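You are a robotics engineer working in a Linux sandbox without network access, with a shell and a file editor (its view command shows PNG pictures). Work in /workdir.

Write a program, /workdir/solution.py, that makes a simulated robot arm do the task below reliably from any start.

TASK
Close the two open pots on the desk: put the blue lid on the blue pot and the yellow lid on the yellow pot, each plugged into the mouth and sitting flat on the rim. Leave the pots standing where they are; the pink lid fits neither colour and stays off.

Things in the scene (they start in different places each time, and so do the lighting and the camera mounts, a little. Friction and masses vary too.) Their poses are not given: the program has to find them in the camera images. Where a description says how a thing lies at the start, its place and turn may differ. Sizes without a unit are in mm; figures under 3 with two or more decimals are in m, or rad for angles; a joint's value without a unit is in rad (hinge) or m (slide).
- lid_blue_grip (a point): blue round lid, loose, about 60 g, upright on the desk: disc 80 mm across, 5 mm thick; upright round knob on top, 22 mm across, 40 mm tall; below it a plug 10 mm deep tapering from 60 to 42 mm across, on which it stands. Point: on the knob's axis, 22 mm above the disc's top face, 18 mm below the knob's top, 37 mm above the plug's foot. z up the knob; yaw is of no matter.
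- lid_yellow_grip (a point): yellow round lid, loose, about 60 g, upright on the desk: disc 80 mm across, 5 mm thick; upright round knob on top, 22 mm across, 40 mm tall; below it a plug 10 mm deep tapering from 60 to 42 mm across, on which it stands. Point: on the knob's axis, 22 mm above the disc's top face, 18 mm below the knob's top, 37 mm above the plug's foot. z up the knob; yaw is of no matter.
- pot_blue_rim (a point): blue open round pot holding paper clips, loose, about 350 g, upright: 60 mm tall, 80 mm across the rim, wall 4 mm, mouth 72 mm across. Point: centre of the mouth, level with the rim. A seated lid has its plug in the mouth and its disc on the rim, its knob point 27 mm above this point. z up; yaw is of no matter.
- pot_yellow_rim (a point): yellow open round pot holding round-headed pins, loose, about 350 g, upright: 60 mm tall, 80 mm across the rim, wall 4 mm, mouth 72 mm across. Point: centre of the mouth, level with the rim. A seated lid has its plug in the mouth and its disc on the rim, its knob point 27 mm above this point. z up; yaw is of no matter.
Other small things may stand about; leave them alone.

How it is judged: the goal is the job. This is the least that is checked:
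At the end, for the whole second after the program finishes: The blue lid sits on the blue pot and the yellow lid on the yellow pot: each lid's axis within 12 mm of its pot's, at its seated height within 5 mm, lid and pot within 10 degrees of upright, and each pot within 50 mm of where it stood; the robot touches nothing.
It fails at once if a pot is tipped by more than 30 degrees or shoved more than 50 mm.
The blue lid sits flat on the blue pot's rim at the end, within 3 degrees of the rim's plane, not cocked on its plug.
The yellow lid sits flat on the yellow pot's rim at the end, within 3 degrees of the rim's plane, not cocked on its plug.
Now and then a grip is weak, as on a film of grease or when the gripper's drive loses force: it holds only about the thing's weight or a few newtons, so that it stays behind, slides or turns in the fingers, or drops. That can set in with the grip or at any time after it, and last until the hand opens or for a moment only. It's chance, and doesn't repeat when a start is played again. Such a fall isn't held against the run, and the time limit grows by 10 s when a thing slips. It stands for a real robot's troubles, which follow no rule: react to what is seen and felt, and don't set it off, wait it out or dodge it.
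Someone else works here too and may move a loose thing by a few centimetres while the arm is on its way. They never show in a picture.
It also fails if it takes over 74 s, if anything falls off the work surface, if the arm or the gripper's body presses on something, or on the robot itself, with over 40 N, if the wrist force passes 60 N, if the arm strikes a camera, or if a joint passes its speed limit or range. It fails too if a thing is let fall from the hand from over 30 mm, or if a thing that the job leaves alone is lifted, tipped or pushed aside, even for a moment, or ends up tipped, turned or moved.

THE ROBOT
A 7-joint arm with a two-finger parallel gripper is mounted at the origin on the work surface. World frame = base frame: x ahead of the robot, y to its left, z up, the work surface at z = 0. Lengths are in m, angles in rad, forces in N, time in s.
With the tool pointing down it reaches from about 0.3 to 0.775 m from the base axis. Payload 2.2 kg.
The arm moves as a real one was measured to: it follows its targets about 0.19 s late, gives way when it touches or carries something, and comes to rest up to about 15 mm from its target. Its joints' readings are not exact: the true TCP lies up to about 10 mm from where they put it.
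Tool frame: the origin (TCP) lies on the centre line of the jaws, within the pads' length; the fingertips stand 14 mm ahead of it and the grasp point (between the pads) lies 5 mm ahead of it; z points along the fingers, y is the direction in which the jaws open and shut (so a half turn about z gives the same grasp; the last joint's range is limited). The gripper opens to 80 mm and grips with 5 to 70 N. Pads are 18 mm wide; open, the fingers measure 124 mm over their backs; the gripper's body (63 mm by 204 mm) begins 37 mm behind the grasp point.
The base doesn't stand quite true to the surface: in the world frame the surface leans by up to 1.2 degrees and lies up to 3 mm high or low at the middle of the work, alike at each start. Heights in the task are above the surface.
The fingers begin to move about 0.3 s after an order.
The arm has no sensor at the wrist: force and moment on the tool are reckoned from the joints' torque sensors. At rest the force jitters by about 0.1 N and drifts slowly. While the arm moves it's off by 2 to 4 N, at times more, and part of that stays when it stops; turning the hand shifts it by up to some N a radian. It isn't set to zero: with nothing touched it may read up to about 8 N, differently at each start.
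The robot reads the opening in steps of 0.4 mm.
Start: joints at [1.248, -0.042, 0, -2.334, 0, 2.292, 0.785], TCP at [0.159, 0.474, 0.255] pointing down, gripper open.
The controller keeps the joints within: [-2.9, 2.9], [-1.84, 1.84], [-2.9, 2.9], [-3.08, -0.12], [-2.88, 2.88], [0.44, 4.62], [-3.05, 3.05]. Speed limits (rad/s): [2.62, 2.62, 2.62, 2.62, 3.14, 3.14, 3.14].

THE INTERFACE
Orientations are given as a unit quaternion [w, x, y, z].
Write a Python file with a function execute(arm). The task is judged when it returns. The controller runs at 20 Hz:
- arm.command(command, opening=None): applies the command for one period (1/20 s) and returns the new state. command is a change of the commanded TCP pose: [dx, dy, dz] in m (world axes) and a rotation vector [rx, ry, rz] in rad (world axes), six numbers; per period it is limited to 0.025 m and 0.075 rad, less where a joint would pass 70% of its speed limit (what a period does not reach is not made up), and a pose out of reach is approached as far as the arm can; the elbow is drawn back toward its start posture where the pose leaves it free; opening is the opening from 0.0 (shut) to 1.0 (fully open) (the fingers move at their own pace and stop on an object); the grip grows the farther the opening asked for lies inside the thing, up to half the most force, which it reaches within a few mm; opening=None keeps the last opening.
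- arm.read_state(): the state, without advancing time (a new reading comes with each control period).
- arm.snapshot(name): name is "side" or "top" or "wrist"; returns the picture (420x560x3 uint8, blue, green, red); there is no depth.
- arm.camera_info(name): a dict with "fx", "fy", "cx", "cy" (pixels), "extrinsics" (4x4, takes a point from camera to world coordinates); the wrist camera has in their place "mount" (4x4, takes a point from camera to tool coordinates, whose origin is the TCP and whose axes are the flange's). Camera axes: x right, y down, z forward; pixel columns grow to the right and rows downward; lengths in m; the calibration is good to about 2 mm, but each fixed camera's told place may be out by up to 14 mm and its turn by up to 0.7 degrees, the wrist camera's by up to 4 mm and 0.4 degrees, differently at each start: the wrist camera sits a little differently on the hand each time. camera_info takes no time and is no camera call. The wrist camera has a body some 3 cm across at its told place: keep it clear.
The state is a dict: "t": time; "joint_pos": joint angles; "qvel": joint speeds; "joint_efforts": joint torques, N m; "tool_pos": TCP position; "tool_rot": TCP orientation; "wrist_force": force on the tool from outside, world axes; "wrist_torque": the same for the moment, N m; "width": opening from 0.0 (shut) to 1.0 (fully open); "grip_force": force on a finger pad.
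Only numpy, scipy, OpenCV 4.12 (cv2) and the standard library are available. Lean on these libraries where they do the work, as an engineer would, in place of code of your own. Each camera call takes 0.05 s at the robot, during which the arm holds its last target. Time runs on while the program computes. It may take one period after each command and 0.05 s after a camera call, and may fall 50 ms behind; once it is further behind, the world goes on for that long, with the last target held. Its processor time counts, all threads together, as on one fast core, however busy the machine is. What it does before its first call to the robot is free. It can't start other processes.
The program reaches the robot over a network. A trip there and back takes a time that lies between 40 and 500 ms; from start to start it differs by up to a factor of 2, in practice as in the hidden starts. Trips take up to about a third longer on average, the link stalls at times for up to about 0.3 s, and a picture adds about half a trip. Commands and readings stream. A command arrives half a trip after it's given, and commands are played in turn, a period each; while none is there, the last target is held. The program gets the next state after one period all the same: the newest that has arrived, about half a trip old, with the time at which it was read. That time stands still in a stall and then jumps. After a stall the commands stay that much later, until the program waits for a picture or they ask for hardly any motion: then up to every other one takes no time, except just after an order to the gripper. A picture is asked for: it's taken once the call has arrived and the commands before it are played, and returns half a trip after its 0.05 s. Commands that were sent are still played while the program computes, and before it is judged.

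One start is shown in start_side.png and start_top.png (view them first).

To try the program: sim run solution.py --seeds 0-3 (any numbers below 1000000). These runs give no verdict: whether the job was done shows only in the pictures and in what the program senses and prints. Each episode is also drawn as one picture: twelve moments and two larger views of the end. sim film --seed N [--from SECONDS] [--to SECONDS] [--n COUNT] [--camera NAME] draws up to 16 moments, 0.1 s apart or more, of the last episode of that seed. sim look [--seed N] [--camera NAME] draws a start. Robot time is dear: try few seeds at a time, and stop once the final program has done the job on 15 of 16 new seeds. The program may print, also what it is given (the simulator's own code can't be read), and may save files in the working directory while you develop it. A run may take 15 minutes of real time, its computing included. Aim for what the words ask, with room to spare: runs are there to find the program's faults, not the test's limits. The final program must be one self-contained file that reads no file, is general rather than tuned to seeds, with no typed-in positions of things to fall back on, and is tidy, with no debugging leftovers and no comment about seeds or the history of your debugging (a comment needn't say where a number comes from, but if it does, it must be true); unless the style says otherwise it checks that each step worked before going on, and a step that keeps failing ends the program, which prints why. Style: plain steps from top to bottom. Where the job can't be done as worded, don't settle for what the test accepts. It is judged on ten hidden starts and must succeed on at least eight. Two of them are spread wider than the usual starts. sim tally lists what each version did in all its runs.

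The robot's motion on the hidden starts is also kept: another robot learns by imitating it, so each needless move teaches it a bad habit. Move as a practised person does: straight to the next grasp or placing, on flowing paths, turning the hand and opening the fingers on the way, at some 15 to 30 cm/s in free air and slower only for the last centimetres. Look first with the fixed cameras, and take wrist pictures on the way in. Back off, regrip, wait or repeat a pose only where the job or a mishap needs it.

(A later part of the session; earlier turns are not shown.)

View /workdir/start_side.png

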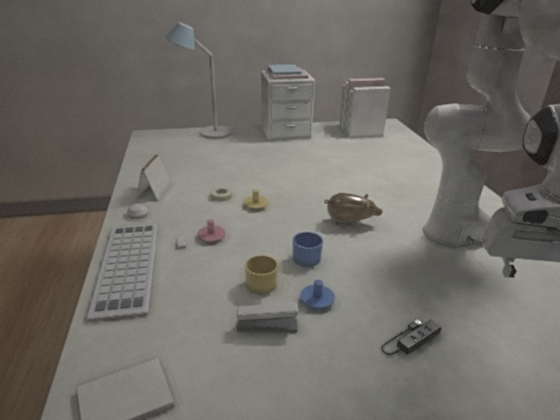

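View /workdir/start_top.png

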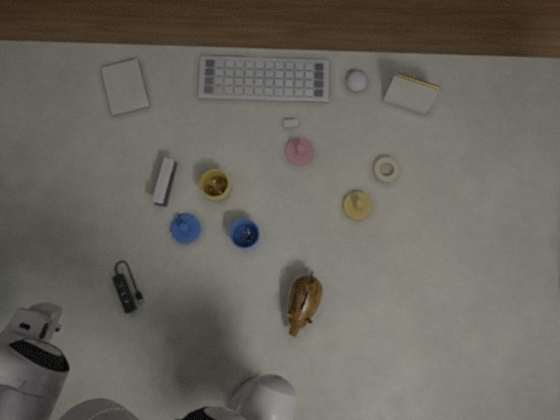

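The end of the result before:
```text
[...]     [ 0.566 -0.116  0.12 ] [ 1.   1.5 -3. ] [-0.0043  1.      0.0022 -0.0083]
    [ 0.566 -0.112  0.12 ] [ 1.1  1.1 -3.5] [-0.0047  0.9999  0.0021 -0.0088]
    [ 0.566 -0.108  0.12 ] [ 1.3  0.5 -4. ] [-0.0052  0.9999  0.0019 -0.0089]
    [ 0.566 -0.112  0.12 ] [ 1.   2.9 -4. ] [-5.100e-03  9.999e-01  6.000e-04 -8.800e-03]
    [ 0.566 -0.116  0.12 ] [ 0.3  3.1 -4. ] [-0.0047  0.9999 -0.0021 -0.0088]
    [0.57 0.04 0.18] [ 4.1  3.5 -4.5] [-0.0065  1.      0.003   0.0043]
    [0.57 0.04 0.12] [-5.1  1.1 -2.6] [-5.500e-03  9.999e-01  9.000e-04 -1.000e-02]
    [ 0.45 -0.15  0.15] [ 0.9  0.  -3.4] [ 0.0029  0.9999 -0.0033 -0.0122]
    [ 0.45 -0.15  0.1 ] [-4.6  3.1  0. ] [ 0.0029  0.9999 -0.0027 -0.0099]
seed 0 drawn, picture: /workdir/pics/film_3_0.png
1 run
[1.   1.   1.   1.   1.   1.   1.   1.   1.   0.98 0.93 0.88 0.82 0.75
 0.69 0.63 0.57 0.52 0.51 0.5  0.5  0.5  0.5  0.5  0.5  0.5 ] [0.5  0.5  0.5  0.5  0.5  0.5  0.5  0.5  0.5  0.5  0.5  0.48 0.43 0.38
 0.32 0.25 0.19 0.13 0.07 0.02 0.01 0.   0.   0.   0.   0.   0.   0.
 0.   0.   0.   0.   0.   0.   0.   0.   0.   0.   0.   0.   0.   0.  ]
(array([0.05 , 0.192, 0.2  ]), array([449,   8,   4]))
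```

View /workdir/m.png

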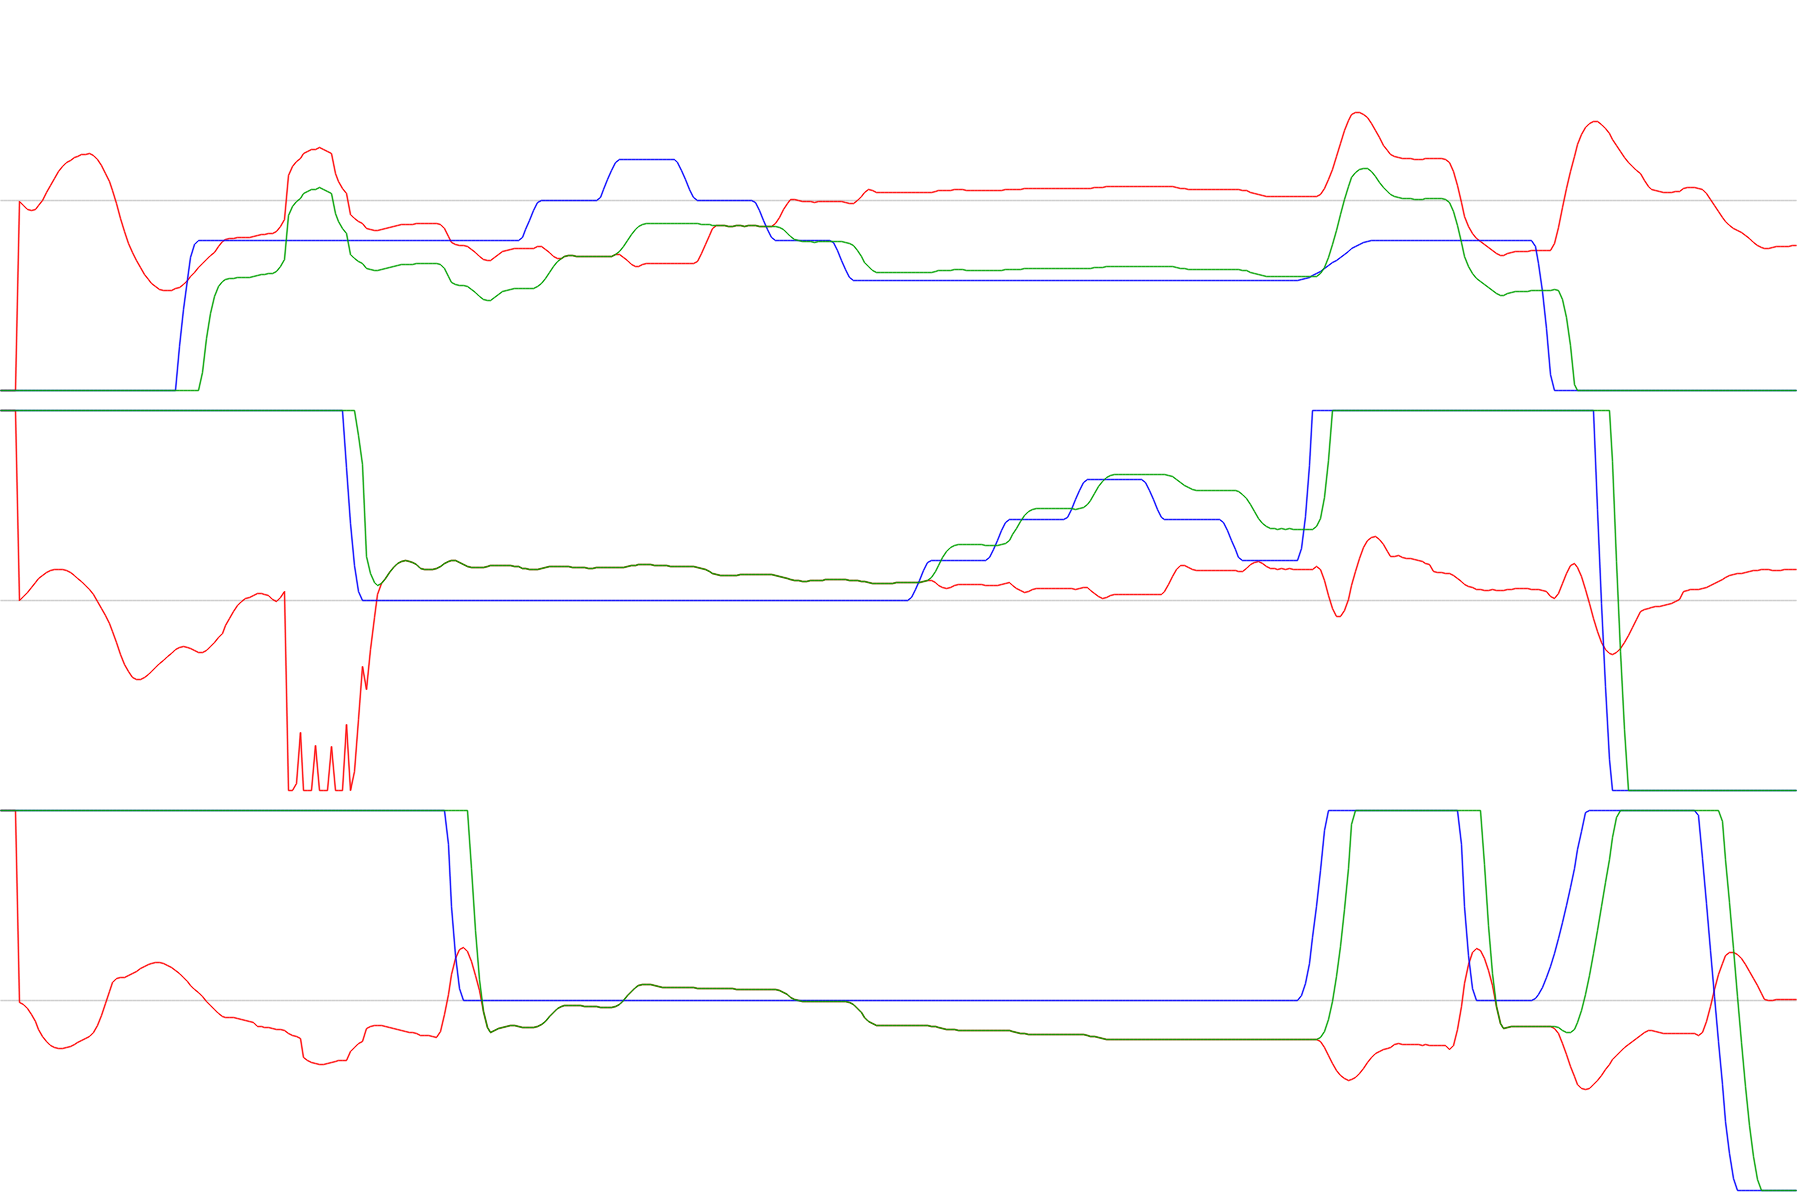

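```bash
cd /workdir; cat > cal.py <<'E'
import pickle,numpy as np,cv2
from scipy.spatial.transform import Rotation as R
from scipy.optimize import least_squares
from scipy.ndimage import map_coordinates
np.set_printoptions(precision=1,suppress=True,linewidth=200)
def edges(im,col):
    s=cv2.blur(im,(3,3)); h=cv2.cvtColor(s,cv2.COLOR_BGR2HSV)
    lo,hi={'b':(100,122),'y':(18,32)}[col]
    m=cv2.inRange(h,(lo,75,25),(hi,255,255))
    f=s.astype('f4'); ch=f[...,0]-f[...,2] if col=='b' else f[...,2]-f[...,0]
    P=[];N=[]
    for c in cv2.findContours(m,0,1)[0]:
        if cv2.contourArea(c)<600: continue
        c=c[:,0].astype(float); t=np.roll(c,-4,0)-np.roll(c,4,0); n=np.c_[-t[:,1],t[:,0]]/(np.linalg.norm(t,axis=1)[:,None]+1e-9)
        P.append(c[::3]);N.append(n[::3])
    if not P: return np.zeros((0,2))
    P=np.vstack(P);N=np.vstack(N)
    k=(P>6).all(1)&(P[:,0]<553)&(P[:,1]<413);P=P[k];N=N[k]
    o=np.arange(-4,6.);q=P[:,None]+o[None,:,None]*N[:,None]
    v=map_coordinates(ch,[q[...,1],q[...,0]],order=1); g=np.maximum(-np.diff(v,axis=1),0)**2
    return P+N*((g*(o[1:]-.5)).sum(1)/(g.sum(1)+1e-9))[:,None]
def cam(L,s):
    T=np.eye(4);T[:3,:3]=R.from_quat(s['tool_rot'],scalar_first=True).as_matrix();T[:3,3]=s['tool_pos'];return T@L['info']['wrist']['mount']
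def dist(c,d,p,prof):
    t=(prof[:,0]+p[2]-c[2])/d[:,2:]
    return ((np.hypot(c[0]-p[0]+t*d[:,:1],c[1]-p[1]+t*d[:,1:2])-prof[:,1])*388/t).min(1)
LID=np.array([(-.027,.04),(-.022,.04)]+[(z,.011) for z in np.linspace(-.01,.018,6)])
def POT(rb): return np.c_[np.linspace(0,-.06,7),np.linspace(.04,rb,7)]
for fn in ('d/q.pk','d/p12993611.pk'):
  L=pickle.load(open(fn,'rb'));I=L['info']['wrist']
  for name,col,p0 in (('ylid','y',[.555,.09,.037]),('blid','b',[.645,-.19,.037]),('ypot','y',[.62,0,.06]),('bpot','b',[.44,-.17,.06])):
    print(name)
    for k,pic in enumerate(L['pics']):
        if pic[0]!='wrist':continue
        e=edges(pic[1],col);out=[]
        for s in pic[2:4]:
            T=cam(L,s);d=np.c_[(e-[I['cx'],I['cy']])/I['fx'],np.ones(len(e))]@T[:3,:3].T;c=T[:3,3]
            f=(lambda p,d:dist(c,d,p,LID)) if 'lid' in name else (lambda p,d:dist(c,d,p,POT(p[3])))
            p=np.r_[p0,.038]; d=d[abs(f(p,d))<60]
            if len(d)<70: break
            for sc in (8,1): p=least_squares(f,p,args=(d,),loss='cauchy',f_scale=sc,x_scale=1e-3).x
            r=f(p,d); out.append(f'{p*1e3} n{len(d)} in{(abs(r)<1.5).sum()} med{np.median(abs(r)):.2f} tcp{s["tool_pos"]*1e3}')
        if out: print(' ',k,*out)
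E
python3 cal.py
```

```text
ylid
  0 [536.8 100.4  41.2  38. ] n144 in111 med0.37 tcp[566.3 120.4 177.7] [536.7 101.3  40.9  38. ] n145 in111 med0.38 tcp[566.5 120.6 177.5]
  1 [535.7 107.   41.   38. ] n153 in112 med0.39 tcp[568.  113.2 177. ] [539.   87.2  40.9  38. ] n133 in112 med0.33 tcp[571.4  93.7 176.8]
  2 [537.3 106.5  41.2  38. ] n156 in111 med0.36 tcp[574.2  69.2 176.2] [537.  88.  40.  38.] n140 in111 med0.27 tcp[574.5  51.  174.7]
  3 [538.  107.8  40.8  38. ] n168 in113 med0.34 tcp[575.1  23.4 173.6] [537.7  87.7  40.6  38. ] n154 in113 med0.28 tcp[575.2   3.5 173.4]
  4 [538.8 108.3  39.9  38. ] n149 in78 med0.81 tcp[574.7 -27.5 173.7] [537.   88.5  39.9  38. ] n136 in78 med0.45 tcp[573.4 -47.1 173.8]
  9 [537.7 101.3  40.9  38. ] n156 in111 med0.29 tcp[574.1  43.5 175.5] [537.8 100.9  40.9  38. ] n154 in111 med0.28 tcp[574.1  43.  175.5]
  10 [536.8 101.6  41.8  38. ] n200 in133 med0.55 tcp[564.9  41.1 117.4] [536.8 101.4  41.8  38. ] n200 in133 med0.54 tcp[564.9  41.  117.4]
blid
  4 [ 626.2 -185.8   42.4   38. ] n90 in90 med0.29 tcp[574.7 -27.5 173.7] [ 625.6 -205.2   42.6   38. ] n90 in90 med0.28 tcp[573.4 -47.1 173.8]
  5 [ 627.1 -187.    42.7   38. ] n134 in134 med0.20 tcp[570.6 -74.  173.9] [ 626.1 -201.2   43.3   38. ] n134 in134 med0.21 tcp[569.1 -88.3 174.4]
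  6 [ 627.  -188.9   42.8   38. ] n133 in133 med0.15 tcp[ 567.6 -106.4  175.9] [ 627.  -196.1   44.    38. ] n133 in133 med0.15 tcp[ 567.3 -113.5  176.8]
  7 [ 627.  -191.8   43.5   38. ] n132 in132 med0.14 tcp[ 567.6 -116.4  176.7] [ 627.1 -192.    43.3   38. ] n132 in132 med0.13 tcp[ 567.6 -116.7  176.5]
  8 [ 626.4 -191.5   43.8   38. ] n145 in145 med0.20 tcp[ 565.2 -116.7  117.4] [ 626.5 -191.5   43.6   38. ] n145 in145 med0.20 tcp[ 565.1 -116.8  117.3]
ypot
  0 [602.1   5.7  65.9  37.5] n145 in145 med0.19 tcp[566.3 120.4 177.7] [601.8   6.3  65.1  37.6] n145 in145 med0.20 tcp[566.5 120.6 177.5]
  1 [601.5  12.4  65.5  37.5] n162 in162 med0.18 tcp[568.  113.2 177. ] [603.9  -7.9  65.8  37.4] n162 in162 med0.18 tcp[571.4  93.7 176.8]
  2 [602.8  11.6  66.7  27.5] n152 in150 med0.29 tcp[574.2  69.2 176.2] [602.9  -6.6  65.2  33.6] n169 in149 med0.33 tcp[574.5  51.  174.7]
  3 [603.1  12.2  65.7  38.5] n154 in154 med0.21 tcp[575.1  23.4 173.6] [603.2  -7.6  65.5  38.5] n183 in154 med0.26 tcp[575.2   3.5 173.4]
  4 [604.   12.6  65.4  37.6] n167 in143 med0.37 tcp[574.7 -27.5 173.7] [602.6  -6.9  65.5  37.6] n187 in143 med0.41 tcp[573.4 -47.1 173.8]
  5 [605.   10.8  65.1  37.8] n128 in103 med0.30 tcp[570.6 -74.  173.9] [603.3  -3.4  65.6  37.9] n131 in104 med0.30 tcp[569.1 -88.3 174.4]
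  6 [604.3   9.5  63.2  38.1] n100 in87 med0.31 tcp[ 567.6 -106.4  175.9] [604.2   2.2  64.3  38.1] n100 in87 med0.34 tcp[ 567.3 -113.5  176.8]
  7 [604.3   6.7  62.8  38. ] n93 in84 med0.33 tcp[ 567.6 -116.4  176.7] [604.1   6.5  62.6  38. ] n93 in84 med0.33 tcp[ 567.6 -116.7  176.5]
  9 [603.    6.2  65.6  37.4] n152 in152 med0.18 tcp[574.1  43.5 175.5] [603.    5.6  65.6  37.4] n152 in152 med0.18 tcp[574.1  43.  175.5]
  10 [602.2   6.   66.1  32.3] n218 in217 med0.38 tcp[564.9  41.1 117.4] [602.2   5.9  66.1  32.6] n218 in217 med0.38 tcp[564.9  41.  117.4]
bpot
  6 [ 356.  -172.5  -10.8   37.8] n71 in37 med1.40 tcp[ 567.6 -106.4  175.9] [ 356.1 -179.8  -10.3   37.8] n71 in38 med1.40 tcp[ 567.3 -113.5  176.8]
  11 [ 418.6 -173.    67.5   31.8] n171 in102 med0.54 tcp[ 450.9 -150.   146.6] [ 419.2 -172.4   67.8   23.8] n175 in113 med0.58 tcp[ 451.1 -149.3  146.6]
  12 [ 418.1 -172.3   67.7   37.3] n213 in89 med3.91 tcp[ 445.4 -146.9  100. ] [ 418.1 -172.3   67.7   37.3] n213 in89 med3.89 tcp[ 445.4 -146.9  100. ]
ylid
  4 [541.1 100.5  42.   38. ] n76 in76 med0.13 tcp[444.2   1.3 200.1] [541.2 100.6  42.1  38. ] n76 in76 med0.13 tcp[444.3   1.5 200.3]
  8 [537.3 100.9  42.   38. ] n157 in124 med0.35 tcp[545.8 100.9 159.1] [537.3 100.9  42.   38. ] n157 in124 med0.35 tcp[545.8 100.9 159.1]
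blid
ypot
  8 [602.4   6.   66.1  37.5] n162 in161 med0.26 tcp[545.8 100.9 159.1] [602.4   6.   66.1  37.5] n162 in161 med0.26 tcp[545.8 100.9 159.1]
bpot
  4 [ 418.3 -171.9   66.6   36.8] n96 in74 med0.36 tcp[444.2   1.3 200.1] [ 418.3 -171.8   66.9   36.8] n96 in74 med0.36 tcp[444.3   1.5 200.3]
  5 [ 417.8 -172.6   66.8   37.3] n148 in126 med0.40 tcp[ 494.  -146.2  159.9] [ 417.9 -172.2   66.5   37.3] n148 in126 med0.38 tcp[ 494.1 -146.1  159.8]
```

```bash
cd /workdir; cat > solution.py <<'E'
"""Put the blue and the yellow lid on their pots.

The fixed cameras tell roughly where the things are. On the way in, the wrist camera measures
lid and pot by fitting their known shapes to their outlines. The hand moves in smooth strokes
that overlap, so that corrections blend into the motion.
"""
from dataclasses import dataclass, field, replace
from itertools import permutations

import cv2
import numpy as np
from scipy.ndimage import map_coordinates
from scipy.optimize import least_squares
from scipy.spatial.transform import Rotation

cv2.setNumThreads(1)

UP = np.array([0.0, 0.0, 1.0])
POINTING_DOWN = Rotation.from_rotvec([np.pi, 0.0, 0.0])

# Shapes are lists of cones, each (z, radius, z, radius) about the thing's named point.
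LID = ((-0.027, 0.040, -0.022, 0.040), (-0.022, 0.011, 0.018, 0.011), (-0.037, 0.021, -0.027, 0.030))
POT = ((-0.060, 0.0375, 0.0, 0.040),)
LID_HEIGHT = 0.037          # knob point above the desk
POT_HEIGHT = 0.060          # rim above the desk
SEAT_HEIGHT = 0.027         # knob point of a seated lid above the rim
HUES = {"blue": (100, 122), "yellow": (19, 34)}
MIN_SATURATION = 72

PERIOD = 0.05
ARM_LAG = 0.2
SPEED = 0.22                # mean speed of a long stroke
GRIP_DEPTH = 0.007          # knob point ahead of the TCP
OPEN, SHUT = 0.62, 0.0
KNOB_WIDTHS = (0.22, 0.34)  # openings that mean the knob is between the pads
TRAVEL_Z = 0.16             # TCP height at which the fingers clear a closed pot
TRIES = 5


class Mishap(Exception):
    """A step went wrong in a way that another try may mend."""


class Failure(Exception):
    """The job can't go on."""


# ---------------------------------------------------------------- seeing

@dataclass
class Thing:
    shape: tuple
    pos: np.ndarray
    tilt: np.ndarray = field(default_factory=lambda: np.zeros(2))   # about world x and y

    @property
    def rotation(self):
        return cv2.Rodrigues(np.append(self.tilt, 0.0))[0]

    def circle(self, z, radius, count=24):
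        angle = np.linspace(0, 2 * np.pi, count, endpoint=False)
        local = np.c_[radius * np.cos(angle), radius * np.sin(angle), np.full(count, z)]
        return self.pos + local @ self.rotation.T

    def miss(self, eye, rays):
        """Angle by which each ray passes the outline; negative if it goes through the thing."""
        rotation = self.rotation
        eye, rays = (eye - self.pos) @ rotation, rays @ rotation
        z, radius = SLICES[self.shape]
        depth = (z - eye[2]) / rays[:, 2:]
        gap = np.hypot(eye[0] + depth * rays[:, :1], eye[1] + depth * rays[:, 1:2]) - radius
        return (gap / np.abs(depth)).min(axis=1)


def slices(shape):
    """Heights and radii of circles, at most 7 mm apart, that fill a shape."""
    return np.vstack([np.linspace(cone[:2], cone[2:], 2 + int((cone[2] - cone[0]) / 0.007))
                      for cone in shape]).T


SLICES = {shape: slices(shape) for shape in (LID, POT)}


def tilt_of(axis):
    """The tilt that takes straight up to this axis."""
    return np.array([-axis[1], axis[0]]) / np.sinc(np.arccos(np.clip(axis[2], -1, 1)) / np.pi)


class View:
    """A picture, balanced so that the desk is grey, and the pose it was taken from."""
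    SHRINK = 2

    def __init__(self, image, info, pose):
        self.focal = np.array([info["fx"], info["fy"]])
        self.centre = np.array([info["cx"], info["cy"]])
        self.axes, self.eye = np.asarray(pose)[:3, :3], np.asarray(pose)[:3, 3]
        sample = image[::12, ::12].reshape(-1, 3).astype(float)
        desk = np.median(sample[np.ptp(sample, axis=1) < 0.25 * sample.max(axis=1)], axis=0)
        self.image = cv2.transform(cv2.blur(image, (3, 3)), np.diag(desk.mean() / desk))
        self.hsv = cv2.cvtColor(self.image, cv2.COLOR_BGR2HSV)

    def project(self, points):
        local = (points - self.eye) @ self.axes
        return local[..., :2] / np.maximum(local[..., 2:], 0.02) * self.focal + self.centre

    def rays(self, pixels):
        flat = (np.atleast_2d(pixels) - self.centre) / self.focal
        return np.c_[flat, np.ones(len(flat))] @ self.axes.T

    def on_level(self, pixels, z):
        rays = self.rays(pixels)
        return self.eye + rays * (z - self.eye[2]) / rays[:, 2:]

    def shows(self, thing):
        """Whether a good part of the thing lies within the picture."""
        pixels = self.project(thing.circle(*thing.shape[0][:2]))
        return ((pixels > 0) & (pixels < self.image.shape[1::-1])).all(axis=1).mean() > 0.4

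    def mask(self, colour):
        low, high = HUES[colour]
        return cv2.inRange(self.hsv, (low, MIN_SATURATION, 22), (high, 255, 255))

    def hulls(self, thing):
        """The thing's silhouette as convex polygons."""
        cones = [np.vstack([thing.circle(*cone[:2]), thing.circle(*cone[2:])]) for cone in thing.shape]
        return [cv2.convexHull(self.project(cone).astype(np.float32))[:, 0] for cone in cones]

    def search(self, colour, thing, reach, ignore=None):
        """Slide the silhouette up to `reach` sideways to where it best covers its colour.

        Returns the thing at that place and the net area covered, in pixels."""
        score = np.where(self.hsv[::self.SHRINK, ::self.SHRINK, 1] < MIN_SATURATION, -1, -0.3).astype(np.float32)
        score[self.mask(colour)[::self.SHRINK, ::self.SHRINK] > 0] = 1
        for hull in self.hulls(ignore) if ignore else []:
            cv2.fillConvexPoly(score, np.rint(hull / self.SHRINK).astype(np.int32), 0)
        hulls = [np.rint(hull / self.SHRINK).astype(np.int32) for hull in self.hulls(thing)]
        left, top, width, height = cv2.boundingRect(np.vstack(hulls))
        template = np.zeros((height, width), np.float32)
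        for hull in hulls:
            cv2.fillConvexPoly(template, hull - np.int32([left, top]), 1)
        base = thing.pos + UP * thing.shape[0][0]
        margin = int(reach * self.focal[0] / np.linalg.norm(base - self.eye) / self.SHRINK)
        window = cv2.warpAffine(score, np.float32([[1, 0, margin - left], [0, 1, margin - top]]),
                                (width + 2 * margin, height + 2 * margin), flags=cv2.INTER_NEAREST)
        _, area, _, best = cv2.minMaxLoc(cv2.matchTemplate(window, template, cv2.TM_CCORR))
        found = self.on_level(self.project(base) + (np.array(best) - margin) * self.SHRINK, base[2])[0]
        return replace(thing, pos=thing.pos + found - base), area * self.SHRINK ** 2

    def outline(self, colour):
        """Rays through the edges of the patches of a colour, found to a fraction of a pixel."""
        points, normals = [np.zeros((0, 2))], [np.zeros((0, 2))]
        for contour in cv2.findContours(self.mask(colour), cv2.RETR_EXTERNAL, cv2.CHAIN_APPROX_NONE)[0]:
            if cv2.contourArea(contour) > 500:
                contour = contour[:, 0].astype(float)
                along = (np.roll(contour, -4, axis=0) - np.roll(contour, 4, axis=0))[::5]
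                points.append(contour[::5])
                normals.append(along[:, ::-1] * [-1, 1] / (np.linalg.norm(along, axis=1)[:, None] + 1e-9))
        points, normals = np.vstack(points), np.vstack(normals)
        inside = ((points > 6) & (points < np.array(self.image.shape[1::-1]) - 7)).all(axis=1)
        points, normals = points[inside], normals[inside]
        steps = np.arange(-4.0, 6.0)
        probes = (points[:, None] + steps[:, None] * normals[:, None]).transpose(2, 0, 1)[::-1]
        chroma = cv2.absdiff(self.image[..., 0], self.image[..., 2])
        drop = np.minimum(np.diff(map_coordinates(chroma, probes, float, order=1), axis=1), 0) ** 2
        offsets = drop @ (steps[1:] - 0.5) / (drop.sum(axis=1) + 1e-9)
        return self.rays(points + normals * offsets[:, None])

    def fit(self, colour, lid, pot, tilt_spread):
        """Fit lid and pot together to the outline of their colour, starting from the given poses.

        Returns both and, for each, how many edge points it explains."""
        rays = self.outline(colour)
        near = np.minimum(lid.miss(self.eye, rays), pot.miss(self.eye, rays)) * self.focal[0]
        rays = rays[np.abs(near) < 45]
        start = np.r_[lid.pos, lid.tilt, pot.pos]
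        spread = np.array([0.02, 0.02, 0.01, tilt_spread, tilt_spread, 0.02, 0.02, 0.005])

        def things(x):
            p = start + x * spread
            return Thing(LID, p[:3], p[3:5]), Thing(POT, p[5:])

        def misses(x):
            return np.array([thing.miss(self.eye, rays) for thing in things(x)]) * self.focal[0]

        x = np.zeros(8)
        for tolerance in (6.0, 1.0):
            x = least_squares(lambda x: np.r_[misses(x).min(axis=0) / tolerance, x], x,
                              loss="cauchy", max_nfev=12, ftol=2e-3).x
        miss = misses(x)
        explained = miss.argmin(axis=0)[np.abs(miss.min(axis=0)) < 1.5]
        return *things(x), *np.bincount(explained, minlength=2)

    def disc_is_solid(self, lid):
        """Tell a lid's disc from an open pot, which is darker within than on its rim."""
        inner, rim = (map_coordinates(self.hsv[..., 2], self.project(lid.circle(-0.022, radius, 48)).T[::-1],
                                      float, order=1, cval=np.nan) for radius in (0.029, 0.0375))
        return np.nanmedian(inner / np.maximum(rim, 1)) > 0.85


@dataclass
class Pair:
    """A lid and its pot, where they were last seen."""
    colour: str
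    lid: Thing
    pot: Thing
    closed: bool = False


def find_pair(top, side, colour):
    """Find the two round patches of a colour from above; their silhouettes from the side tell lid from pot."""
    patches = []
    mask = cv2.morphologyEx(top.mask(colour), cv2.MORPH_CLOSE, np.ones((3, 3), np.uint8))
    for contour in cv2.findContours(mask, cv2.RETR_EXTERNAL, cv2.CHAIN_APPROX_NONE)[0]:
        pixel, radius = cv2.minEnclosingCircle(contour)
        place = top.on_level(pixel, 0.03)[0]
        size = radius * ((place - top.eye) @ top.axes[:, 2]) / top.focal[0]
        roundness = cv2.contourArea(cv2.convexHull(contour)) / (np.pi * radius ** 2)
        if 0.030 < size < 0.054 and roundness > 0.65 and 0.25 < np.hypot(*place[:2]) < 0.85:
            patches.append(pixel)
    if len(patches) < 2:
        raise Failure(f"the top camera doesn't show both the {colour} lid and the {colour} pot")
    pairs = [Pair(colour, Thing(LID, top.on_level(a, LID_HEIGHT - 0.022)[0] + UP * 0.022),
                  Thing(POT, top.on_level(b, POT_HEIGHT * 0.6)[0] + UP * POT_HEIGHT * 0.4))
             for a, b in permutations(patches, 2)]
    return max(pairs, key=lambda pair: side.search(colour, pair.lid, 0.035, pair.pot)[1]
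               + side.search(colour, pair.pot, 0.035)[1])


def find_clutter(top, pairs):
    """Points on the edges of whatever else stands on the desk."""
    edges = cv2.findNonZero(cv2.Canny(top.image, 50, 110))
    points = top.on_level(edges[::3, 0], 0.04)[:, :2]
    for thing in [pair.lid for pair in pairs] + [pair.pot for pair in pairs]:
        points = points[np.linalg.norm(points - thing.pos[:2], axis=1) > 0.06]
    return points


# ---------------------------------------------------------------- moving

def orientation(pose):
    return Rotation.from_rotvec([pose[3], pose[4], 0]) * Rotation.from_rotvec(UP * pose[5]) * POINTING_DOWN


def tool_rotation(state):
    return Rotation.from_quat(np.roll(state["tool_rot"], -1))


class Hand:
    """Plays overlapping strokes. A pose is [x, y, z, tilt about x, tilt about y, yaw]."""

    def __init__(self, arm):
        self.arm = arm
        self.state = arm.read_state()
        heading = tool_rotation(self.state).as_matrix()[:, 0]
        self.goal = np.r_[self.state["tool_pos"], 0, 0, np.arctan2(heading[1], heading[0])]
        self.pose = self.goal.copy()    # how far the strokes have got
        self.strokes = []               # [change of pose, periods in all, periods played]
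        self.trim = np.zeros(3)         # makes up for the arm settling beside its target
        self.sent = [np.r_[self.state["t"], self.goal]]
        self.opening = 1.0
        self.trip = 0.0
        self.carrying = False

    def glide(self, xy=None, z=None, tilt=None, yaw=None, seconds=None):
        """Start a stroke to a new goal, on top of those still playing."""
        goal = self.goal.copy()
        for part, value in ((slice(0, 2), xy), (2, z), (slice(3, 5), tilt), (5, yaw)):
            if value is not None:
                goal[part] = value
        change = goal - self.goal
        seconds = seconds or 0.35 + max(np.linalg.norm(change[:3]) / SPEED, np.linalg.norm(change[3:]) / 0.8)
        self.strokes.append([change, round(seconds / PERIOD), 0])
        self.goal = goal

    def step(self):
        """Play one period."""
        for stroke in self.strokes:
            change, periods, played = stroke
            u = np.array([played, played + 1]) / periods
            self.pose += change * np.diff(u * u * (3 - 2 * u))
            stroke[2] += 1
        self.strokes = [stroke for stroke in self.strokes if stroke[2] < stroke[1]]
        self.update_trim()
        target, last = self.pose + np.r_[self.trim, 0, 0, 0], self.sent[-1][1:]
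        turn = (orientation(target) * orientation(last).inv()).as_rotvec()
        self.sent.append(np.r_[self.state["t"], target])
        self.state = self.arm.command(np.r_[target[:3] - last[:3], turn], self.opening)
        if self.carrying and self.state["width"] < KNOB_WIDTHS[0]:
            raise Mishap("the lid slipped out of the fingers")

    def update_trim(self):
        """Compare the arm with the target it should have reached by now, where that moves slowly."""
        sent = np.array(self.sent[-30:])
        times = self.state["t"] - self.trip - ARM_LAG + np.array([-0.1, 0.0, 0.1])
        before, due, after = np.array([np.interp(times, sent[:, 0], sent[:, k]) for k in (1, 2, 3)]).T
        speed = np.abs(after - before) / 0.2
        speed[:2] = np.hypot(*speed[:2])
        gain = 0.2 / (1 + (speed / 0.04) ** 2)
        self.trim += gain * (np.clip(due - self.state["tool_pos"], -0.015, 0.015) * [1, 1, 0] - self.trim)

    def play(self, across=np.inf, height=np.inf):
        """Play on until the strokes are this near their goal, sideways and in height."""
        while self.strokes and (np.linalg.norm((self.goal - self.pose)[:2]) > across
                                or abs(self.goal[2] - self.pose[2]) > height):
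            self.step()

    def wait_for(self, condition, seconds):
        for _ in range(round((seconds + self.trip) / PERIOD)):
            if condition(self.state):
                return True
            self.step()
        return False

    def brake(self):
        """Drop the strokes that are playing and ease to a stop."""
        velocity = sum((6 * change * played * (periods - played) / periods ** 3
                        for change, periods, played in self.strokes), np.zeros(6))
        self.strokes = [[4 * velocity, 6, 3]]
        self.goal = self.pose + 2 * velocity

    def look(self, camera="wrist"):
        before = self.state
        image = self.arm.snapshot(camera)
        self.state = self.arm.read_state()
        info = self.arm.camera_info(camera)
        # The call lasts 0.05 s and a trip and a half; the picture is taken after the first trip.
        took = max(self.state["t"] - before["t"], PERIOD)
        trip = (took - PERIOD) / 1.5
        self.trip = min(self.trip or trip, trip)
        if camera != "wrist":
            return View(image, info, info["extrinsics"])
        share = trip / took
        self.seen_from = np.eye(4)
        self.seen_from[:3, 3] = (1 - share) * np.array(before["tool_pos"]) + share * np.array(self.state["tool_pos"])
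        self.seen_from[:3, :3] = Rotation.concatenate([tool_rotation(before), tool_rotation(self.state)]).mean(
            [1 - share, share]).as_matrix()
        return View(image, info, self.seen_from @ info["mount"])


def clear_yaw(hand, place, clutter, closed_pots):
    """The least turn of the hand that keeps its body and camera away from the things around a lid."""
    rims = [pot.circle(0, radius)[:, :2] for pot in closed_pots for radius in (0.0, 0.0, 0.011, 0.040)]
    points = np.vstack([clutter] + rims) - place[:2]
    points = points[np.linalg.norm(points, axis=1) < 0.15]
    yaws = hand.goal[5] + np.radians(np.arange(-90, 91, 10))
    yaws = yaws[np.abs(yaws - np.arctan2(place[1], place[0]) - 0.3) < 2.1]     # the last joint's range
    cos, sin = np.cos(yaws)[:, None], np.sin(yaws)[:, None]
    ahead, aside = cos * points[:, 0] + sin * points[:, 1], sin * points[:, 0] - cos * points[:, 1]
    body = np.maximum(np.abs(ahead) - 0.032, np.abs(aside) - 0.102)
    camera = np.hypot(ahead - 0.074, aside - 0.014) - 0.015
    crowding = np.clip(1 - np.minimum(body, camera) / 0.025, 0, 2).sum(axis=1)
    return yaws[np.argmin(crowding + 25 * np.abs(yaws - hand.goal[5]))]


def lower(hand, z, seconds):
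    """Go down the last centimetres, and stop if the hand meets something on the way."""
    hand.glide(z=z, seconds=seconds)
    forces = []
    while hand.strokes:
        hand.step()
        forces.append(hand.state["wrist_force"][2])
        if forces[-1] - np.median(forces) > 9:
            hand.brake()
            raise Mishap("the hand met something on its way down")


# ---------------------------------------------------------------- the steps

def measure_lid(hand, pair):
    view = hand.look()
    lid, _ = view.search(pair.colour, pair.lid, 0.07, pair.pot)
    upright = np.linalg.norm(lid.tilt) < 0.1
    lid, _, edges, _ = view.fit(pair.colour, lid, pair.pot, 0.01 if upright else 0.1)
    if edges < 30:
        raise Mishap("the lid isn't where it was")
    pair.lid = lid


def pick_up(hand, pair, clutter, closed_pots):
    """Fly to the lid, home in on it while coming down, and grip its knob."""
    hand.opening = OPEN
    hand.glide(xy=pair.lid.pos[:2], z=TRAVEL_Z, tilt=(0, 0), yaw=clear_yaw(hand, pair.lid.pos, clutter, closed_pots))
    hand.play(across=0.025)
    for _ in range(TRIES):
        measure_lid(hand, pair)
        axis = pair.lid.rotation[:, 2]
        grip = pair.lid.pos + axis * GRIP_DEPTH
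        above = grip + axis * 0.042
        if hand.goal[2] < above[2] + 0.02 and np.linalg.norm(above[:2] - hand.goal[:2]) < 0.008:
            break
        hand.glide(xy=above[:2], tilt=pair.lid.tilt)
        hand.glide(z=above[2])
        hand.play(across=0.002, height=0.006)
    else:
        raise Mishap("the hand couldn't settle over the lid")
    hand.glide(xy=grip[:2], seconds=0.3 if axis[2] > 0.99 else 0.65)
    lower(hand, grip[2], 0.65)
    hand.opening = SHUT
    gripped = hand.wait_for(lambda state: state["grip_force"] > 2 and state["width"] < KNOB_WIDTHS[1], 1.2)
    if not gripped or hand.state["width"] < KNOB_WIDTHS[0]:
        raise Mishap("the fingers didn't close on the knob")
    hand.carrying = True


def carry_height(start, end, closed_pots):
    """Carry low, but pass over the knob of a closed pot that is near the way."""
    way = np.linspace(start[:2], end[:2], 20)
    near = any(np.linalg.norm(way - pot.pos[:2], axis=1).min() < 0.10 for pot in closed_pots)
    return 0.178 if near else 0.145


def put_on(hand, pair, closed_pots):
    """Carry the lid to its pot, line the two up in the wrist camera, set the lid down and let go."""
    # The lid's point and axis in the tool's frame; closing has centred it between the pads.
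    to_tool = tool_rotation(hand.state).inv()
    held, held_axis = to_tool.apply(pair.lid.pos - hand.state["tool_pos"]) * [1, 0, 1], -UP
    hand.glide(z=carry_height(pair.lid.pos, pair.pot.pos, closed_pots), tilt=(0, 0))
    hand.play(height=0.045)
    hand.glide(xy=pair.pot.pos[:2])
    hand.play(across=0.025)
    for _ in range(TRIES):
        view = hand.look()
        tool, tcp = hand.seen_from[:3, :3], hand.seen_from[:3, 3]
        lid = Thing(LID, tcp + tool @ held, tilt_of(tool @ held_axis))
        pot, _ = view.search(pair.colour, pair.pot, 0.07, lid)
        lid, pot, lid_edges, pot_edges = view.fit(pair.colour, lid, pot, 0.1)
        if lid_edges < 15 or pot_edges < 15:
            raise Mishap("the camera doesn't show both the held lid and its pot")
        pair.pot = pot
        held, held_axis = (lid.pos - tcp) @ tool, lid.rotation[:, 2] @ tool
        # A lid that has turned in the fingers is set level by tilting the hand.
        lean = tilt_of(orientation(hand.goal).apply(held_axis))
        tilt = hand.goal[3:5] - (lean if np.linalg.norm(lean) > 0.09 else 0)
        seat = pot.pos + UP * SEAT_HEIGHT - orientation(np.r_[0, 0, 0, tilt, hand.goal[5]]).apply(held)
        above = seat + UP * 0.030
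        lined_up = np.linalg.norm(above[:2] - hand.goal[:2]) < 0.006 and np.allclose(tilt, hand.goal[3:5])
        if hand.goal[2] < above[2] + 0.008 and lined_up:
            break
        hand.glide(xy=above[:2], tilt=tilt)
        hand.glide(z=above[2], seconds=0.5)
        hand.play(across=0.001, height=0.002)
    else:
        raise Mishap("the hand couldn't line the lid up with the pot")
    hand.glide(xy=seat[:2], seconds=0.3)
    lower(hand, seat[2] - 0.002, 0.8)
    pair.lid = Thing(LID, pot.pos + UP * SEAT_HEIGHT)
    let_go(hand)


def let_go(hand):
    hand.carrying = False
    hand.opening = OPEN
    if not hand.wait_for(lambda state: state["width"] > KNOB_WIDTHS[1], 1.5):
        raise Failure("the fingers don't open")


def is_seated(pair):
    offset = pair.lid.pos - pair.pot.pos - UP * SEAT_HEIGHT
    return np.hypot(*offset[:2]) < 0.008 and abs(offset[2]) < 0.006 and np.linalg.norm(pair.lid.tilt) < 0.08


def check_seated(hand, pair):
    """Look at the lid while the hand rises from it."""
    hand.glide(z=TRAVEL_Z + 0.01, tilt=(0, 0))
    hand.play(height=0.004)
    view = hand.look()
    pair.lid, pair.pot, edges, _ = view.fit(pair.colour, pair.lid, pair.pot, 0.1)
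    if edges < 20 or not view.disc_is_solid(pair.lid) or not is_seated(pair):
        raise Mishap("the lid doesn't sit flat on the rim")


def execute(arm):
    hand = Hand(arm)
    top, side = hand.look("top"), hand.look("side")
    pairs = [find_pair(top, side, colour) for colour in HUES]
    clutter = find_clutter(top, pairs)
    pairs = min(permutations(pairs), key=lambda order: np.linalg.norm(order[0].lid.pos - hand.goal[:3])
                + np.linalg.norm(order[1].lid.pos - order[0].pot.pos))
    for pair in pairs:
        closed_pots = [other.pot for other in pairs if other.closed]
        pick_up(hand, pair, clutter, closed_pots)
        put_on(hand, pair, closed_pots)
        check_seated(hand, pair)
        pair.closed = True
    hand.play(0, 0)
E
cat > tail.py <<'E'


# ======== dev logging
import pickle as _pk, time as _tm, traceback as _tb, sys as _sys
np.set_printoptions(precision=1,suppress=True,linewidth=220)
_exec=execute; _fit=View.fit; _LOG={'pics':[],'st':[],'fits':[]}
def _f(self,colour,lid,pot,ts,*a,**k):
    t=_tm.process_time(); r=_fit(self,colour,lid,pot,ts,*a,**k); dt=_tm.process_time()-t
    who=_sys._getframe(1).f_code.co_name; s=_LOG['pics'][-1][3]
    _LOG['fits'].append((len(_LOG['pics'])-1,who,colour,self.axes,self.eye,ts,[(x.pos,x.tilt) for x in (lid,pot,r[0],r[1])]))
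    if _VERB: print(f"{s['t']:5.2f} #{len(_LOG['pics'])-1} {who[:9]:9} {colour[0]} tcp{s['tool_pos']*1e3} lid{r[0].pos*1e3} {np.degrees(r[0].tilt)} pot{r[1].pos*1e3} n {r[2]} {r[3]} {dt*1e3:.0f}ms")
    return r
View.fit=_f
class _A:
    def __init__(s,a): s.a=a
    def read_state(s): return s.a.read_state()
    def camera_info(s,n): return s.a.camera_info(n)
    def snapshot(s,n):
        a=s.a.read_state(); im=s.a.snapshot(n); _LOG['pics'].append((n,im,a,s.a.read_state(),len(_LOG['st']))); return im
    def command(s,c,o=None):
        st=s.a.command(c,o); h=_sys._getframe(1).f_locals.get('self'); _LOG['st'].append((np.array(c),o,st,h.pose.copy(),h.trim.copy())); return st
def execute(arm):
    _LOG['info']={n:arm.camera_info(n) for n in ('side','top','wrist')}
    tag='%05d'%(abs(_LOG['info']['top']['extrinsics'][0][3])*1e8%1e5); print('log',tag)
    try: _exec(_A(arm))
    except Exception: print(_tb.format_exc()[-600:])
    _pk.dump(_LOG,open(f'/workdir/d/r{tag}.pk','wb'))
E
cat > dev.sh <<'E'
(cat solution.py tail.py; echo "_VERB=${2:-1}") > dev.py; sim run dev.py --seeds $1
E
cat > t0.py <<'E'
import pickle,time,glob,numpy as np,cv2
from solution import *
np.set_printoptions(precision=1,suppress=True)
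for f in glob.glob('d/p*.pk'):
    L=pickle.load(open(f,'rb')); t=time.time()
    top,side=[View(L['pics'][k][1],L['info'][n],L['info'][n]['extrinsics']) for k,n in enumerate(('top','side'))]
    ps=[find_pair(top,side,c) for c in HUES]; cl=find_clutter(top,ps); print(time.time()-t,len(cl))
    for p in ps: print(p.colour,p.lid.pos*1e3,p.pot.pos*1e3)
o=[]
for i in range(16):
    v=View(cv2.imread(f'd/top_{i}.png'),L['info']['top'],L['info']['top']['extrinsics'])
    im=v.image.copy(); im[cv2.Canny(v.image,50,110)>0]=(0,0,255); im[v.mask('blue')>0]=(255,255,0); im[v.mask('yellow')>0]=(0,255,255); o.append(im[40:350,60:480])
cv2.imwrite('m.png',np.vstack([np.hstack(o[i:i+4]) for i in range(0,16,4)]))
E
python3 t0.py
```

View /workdir/m.png

```text
0.018508434295654297 946
blue [398.3 358.1  37. ] [ 450.8 -150.8   60. ]
yellow [531.2 -24.2  37. ] [695.7 -28.3  60. ]
0.01379537582397461 1057
blue [ 628.9 -183.9   37. ] [ 424.4 -168.8   60. ]
yellow [542.3 103.1  37. ] [610.7  10.   60. ]
```

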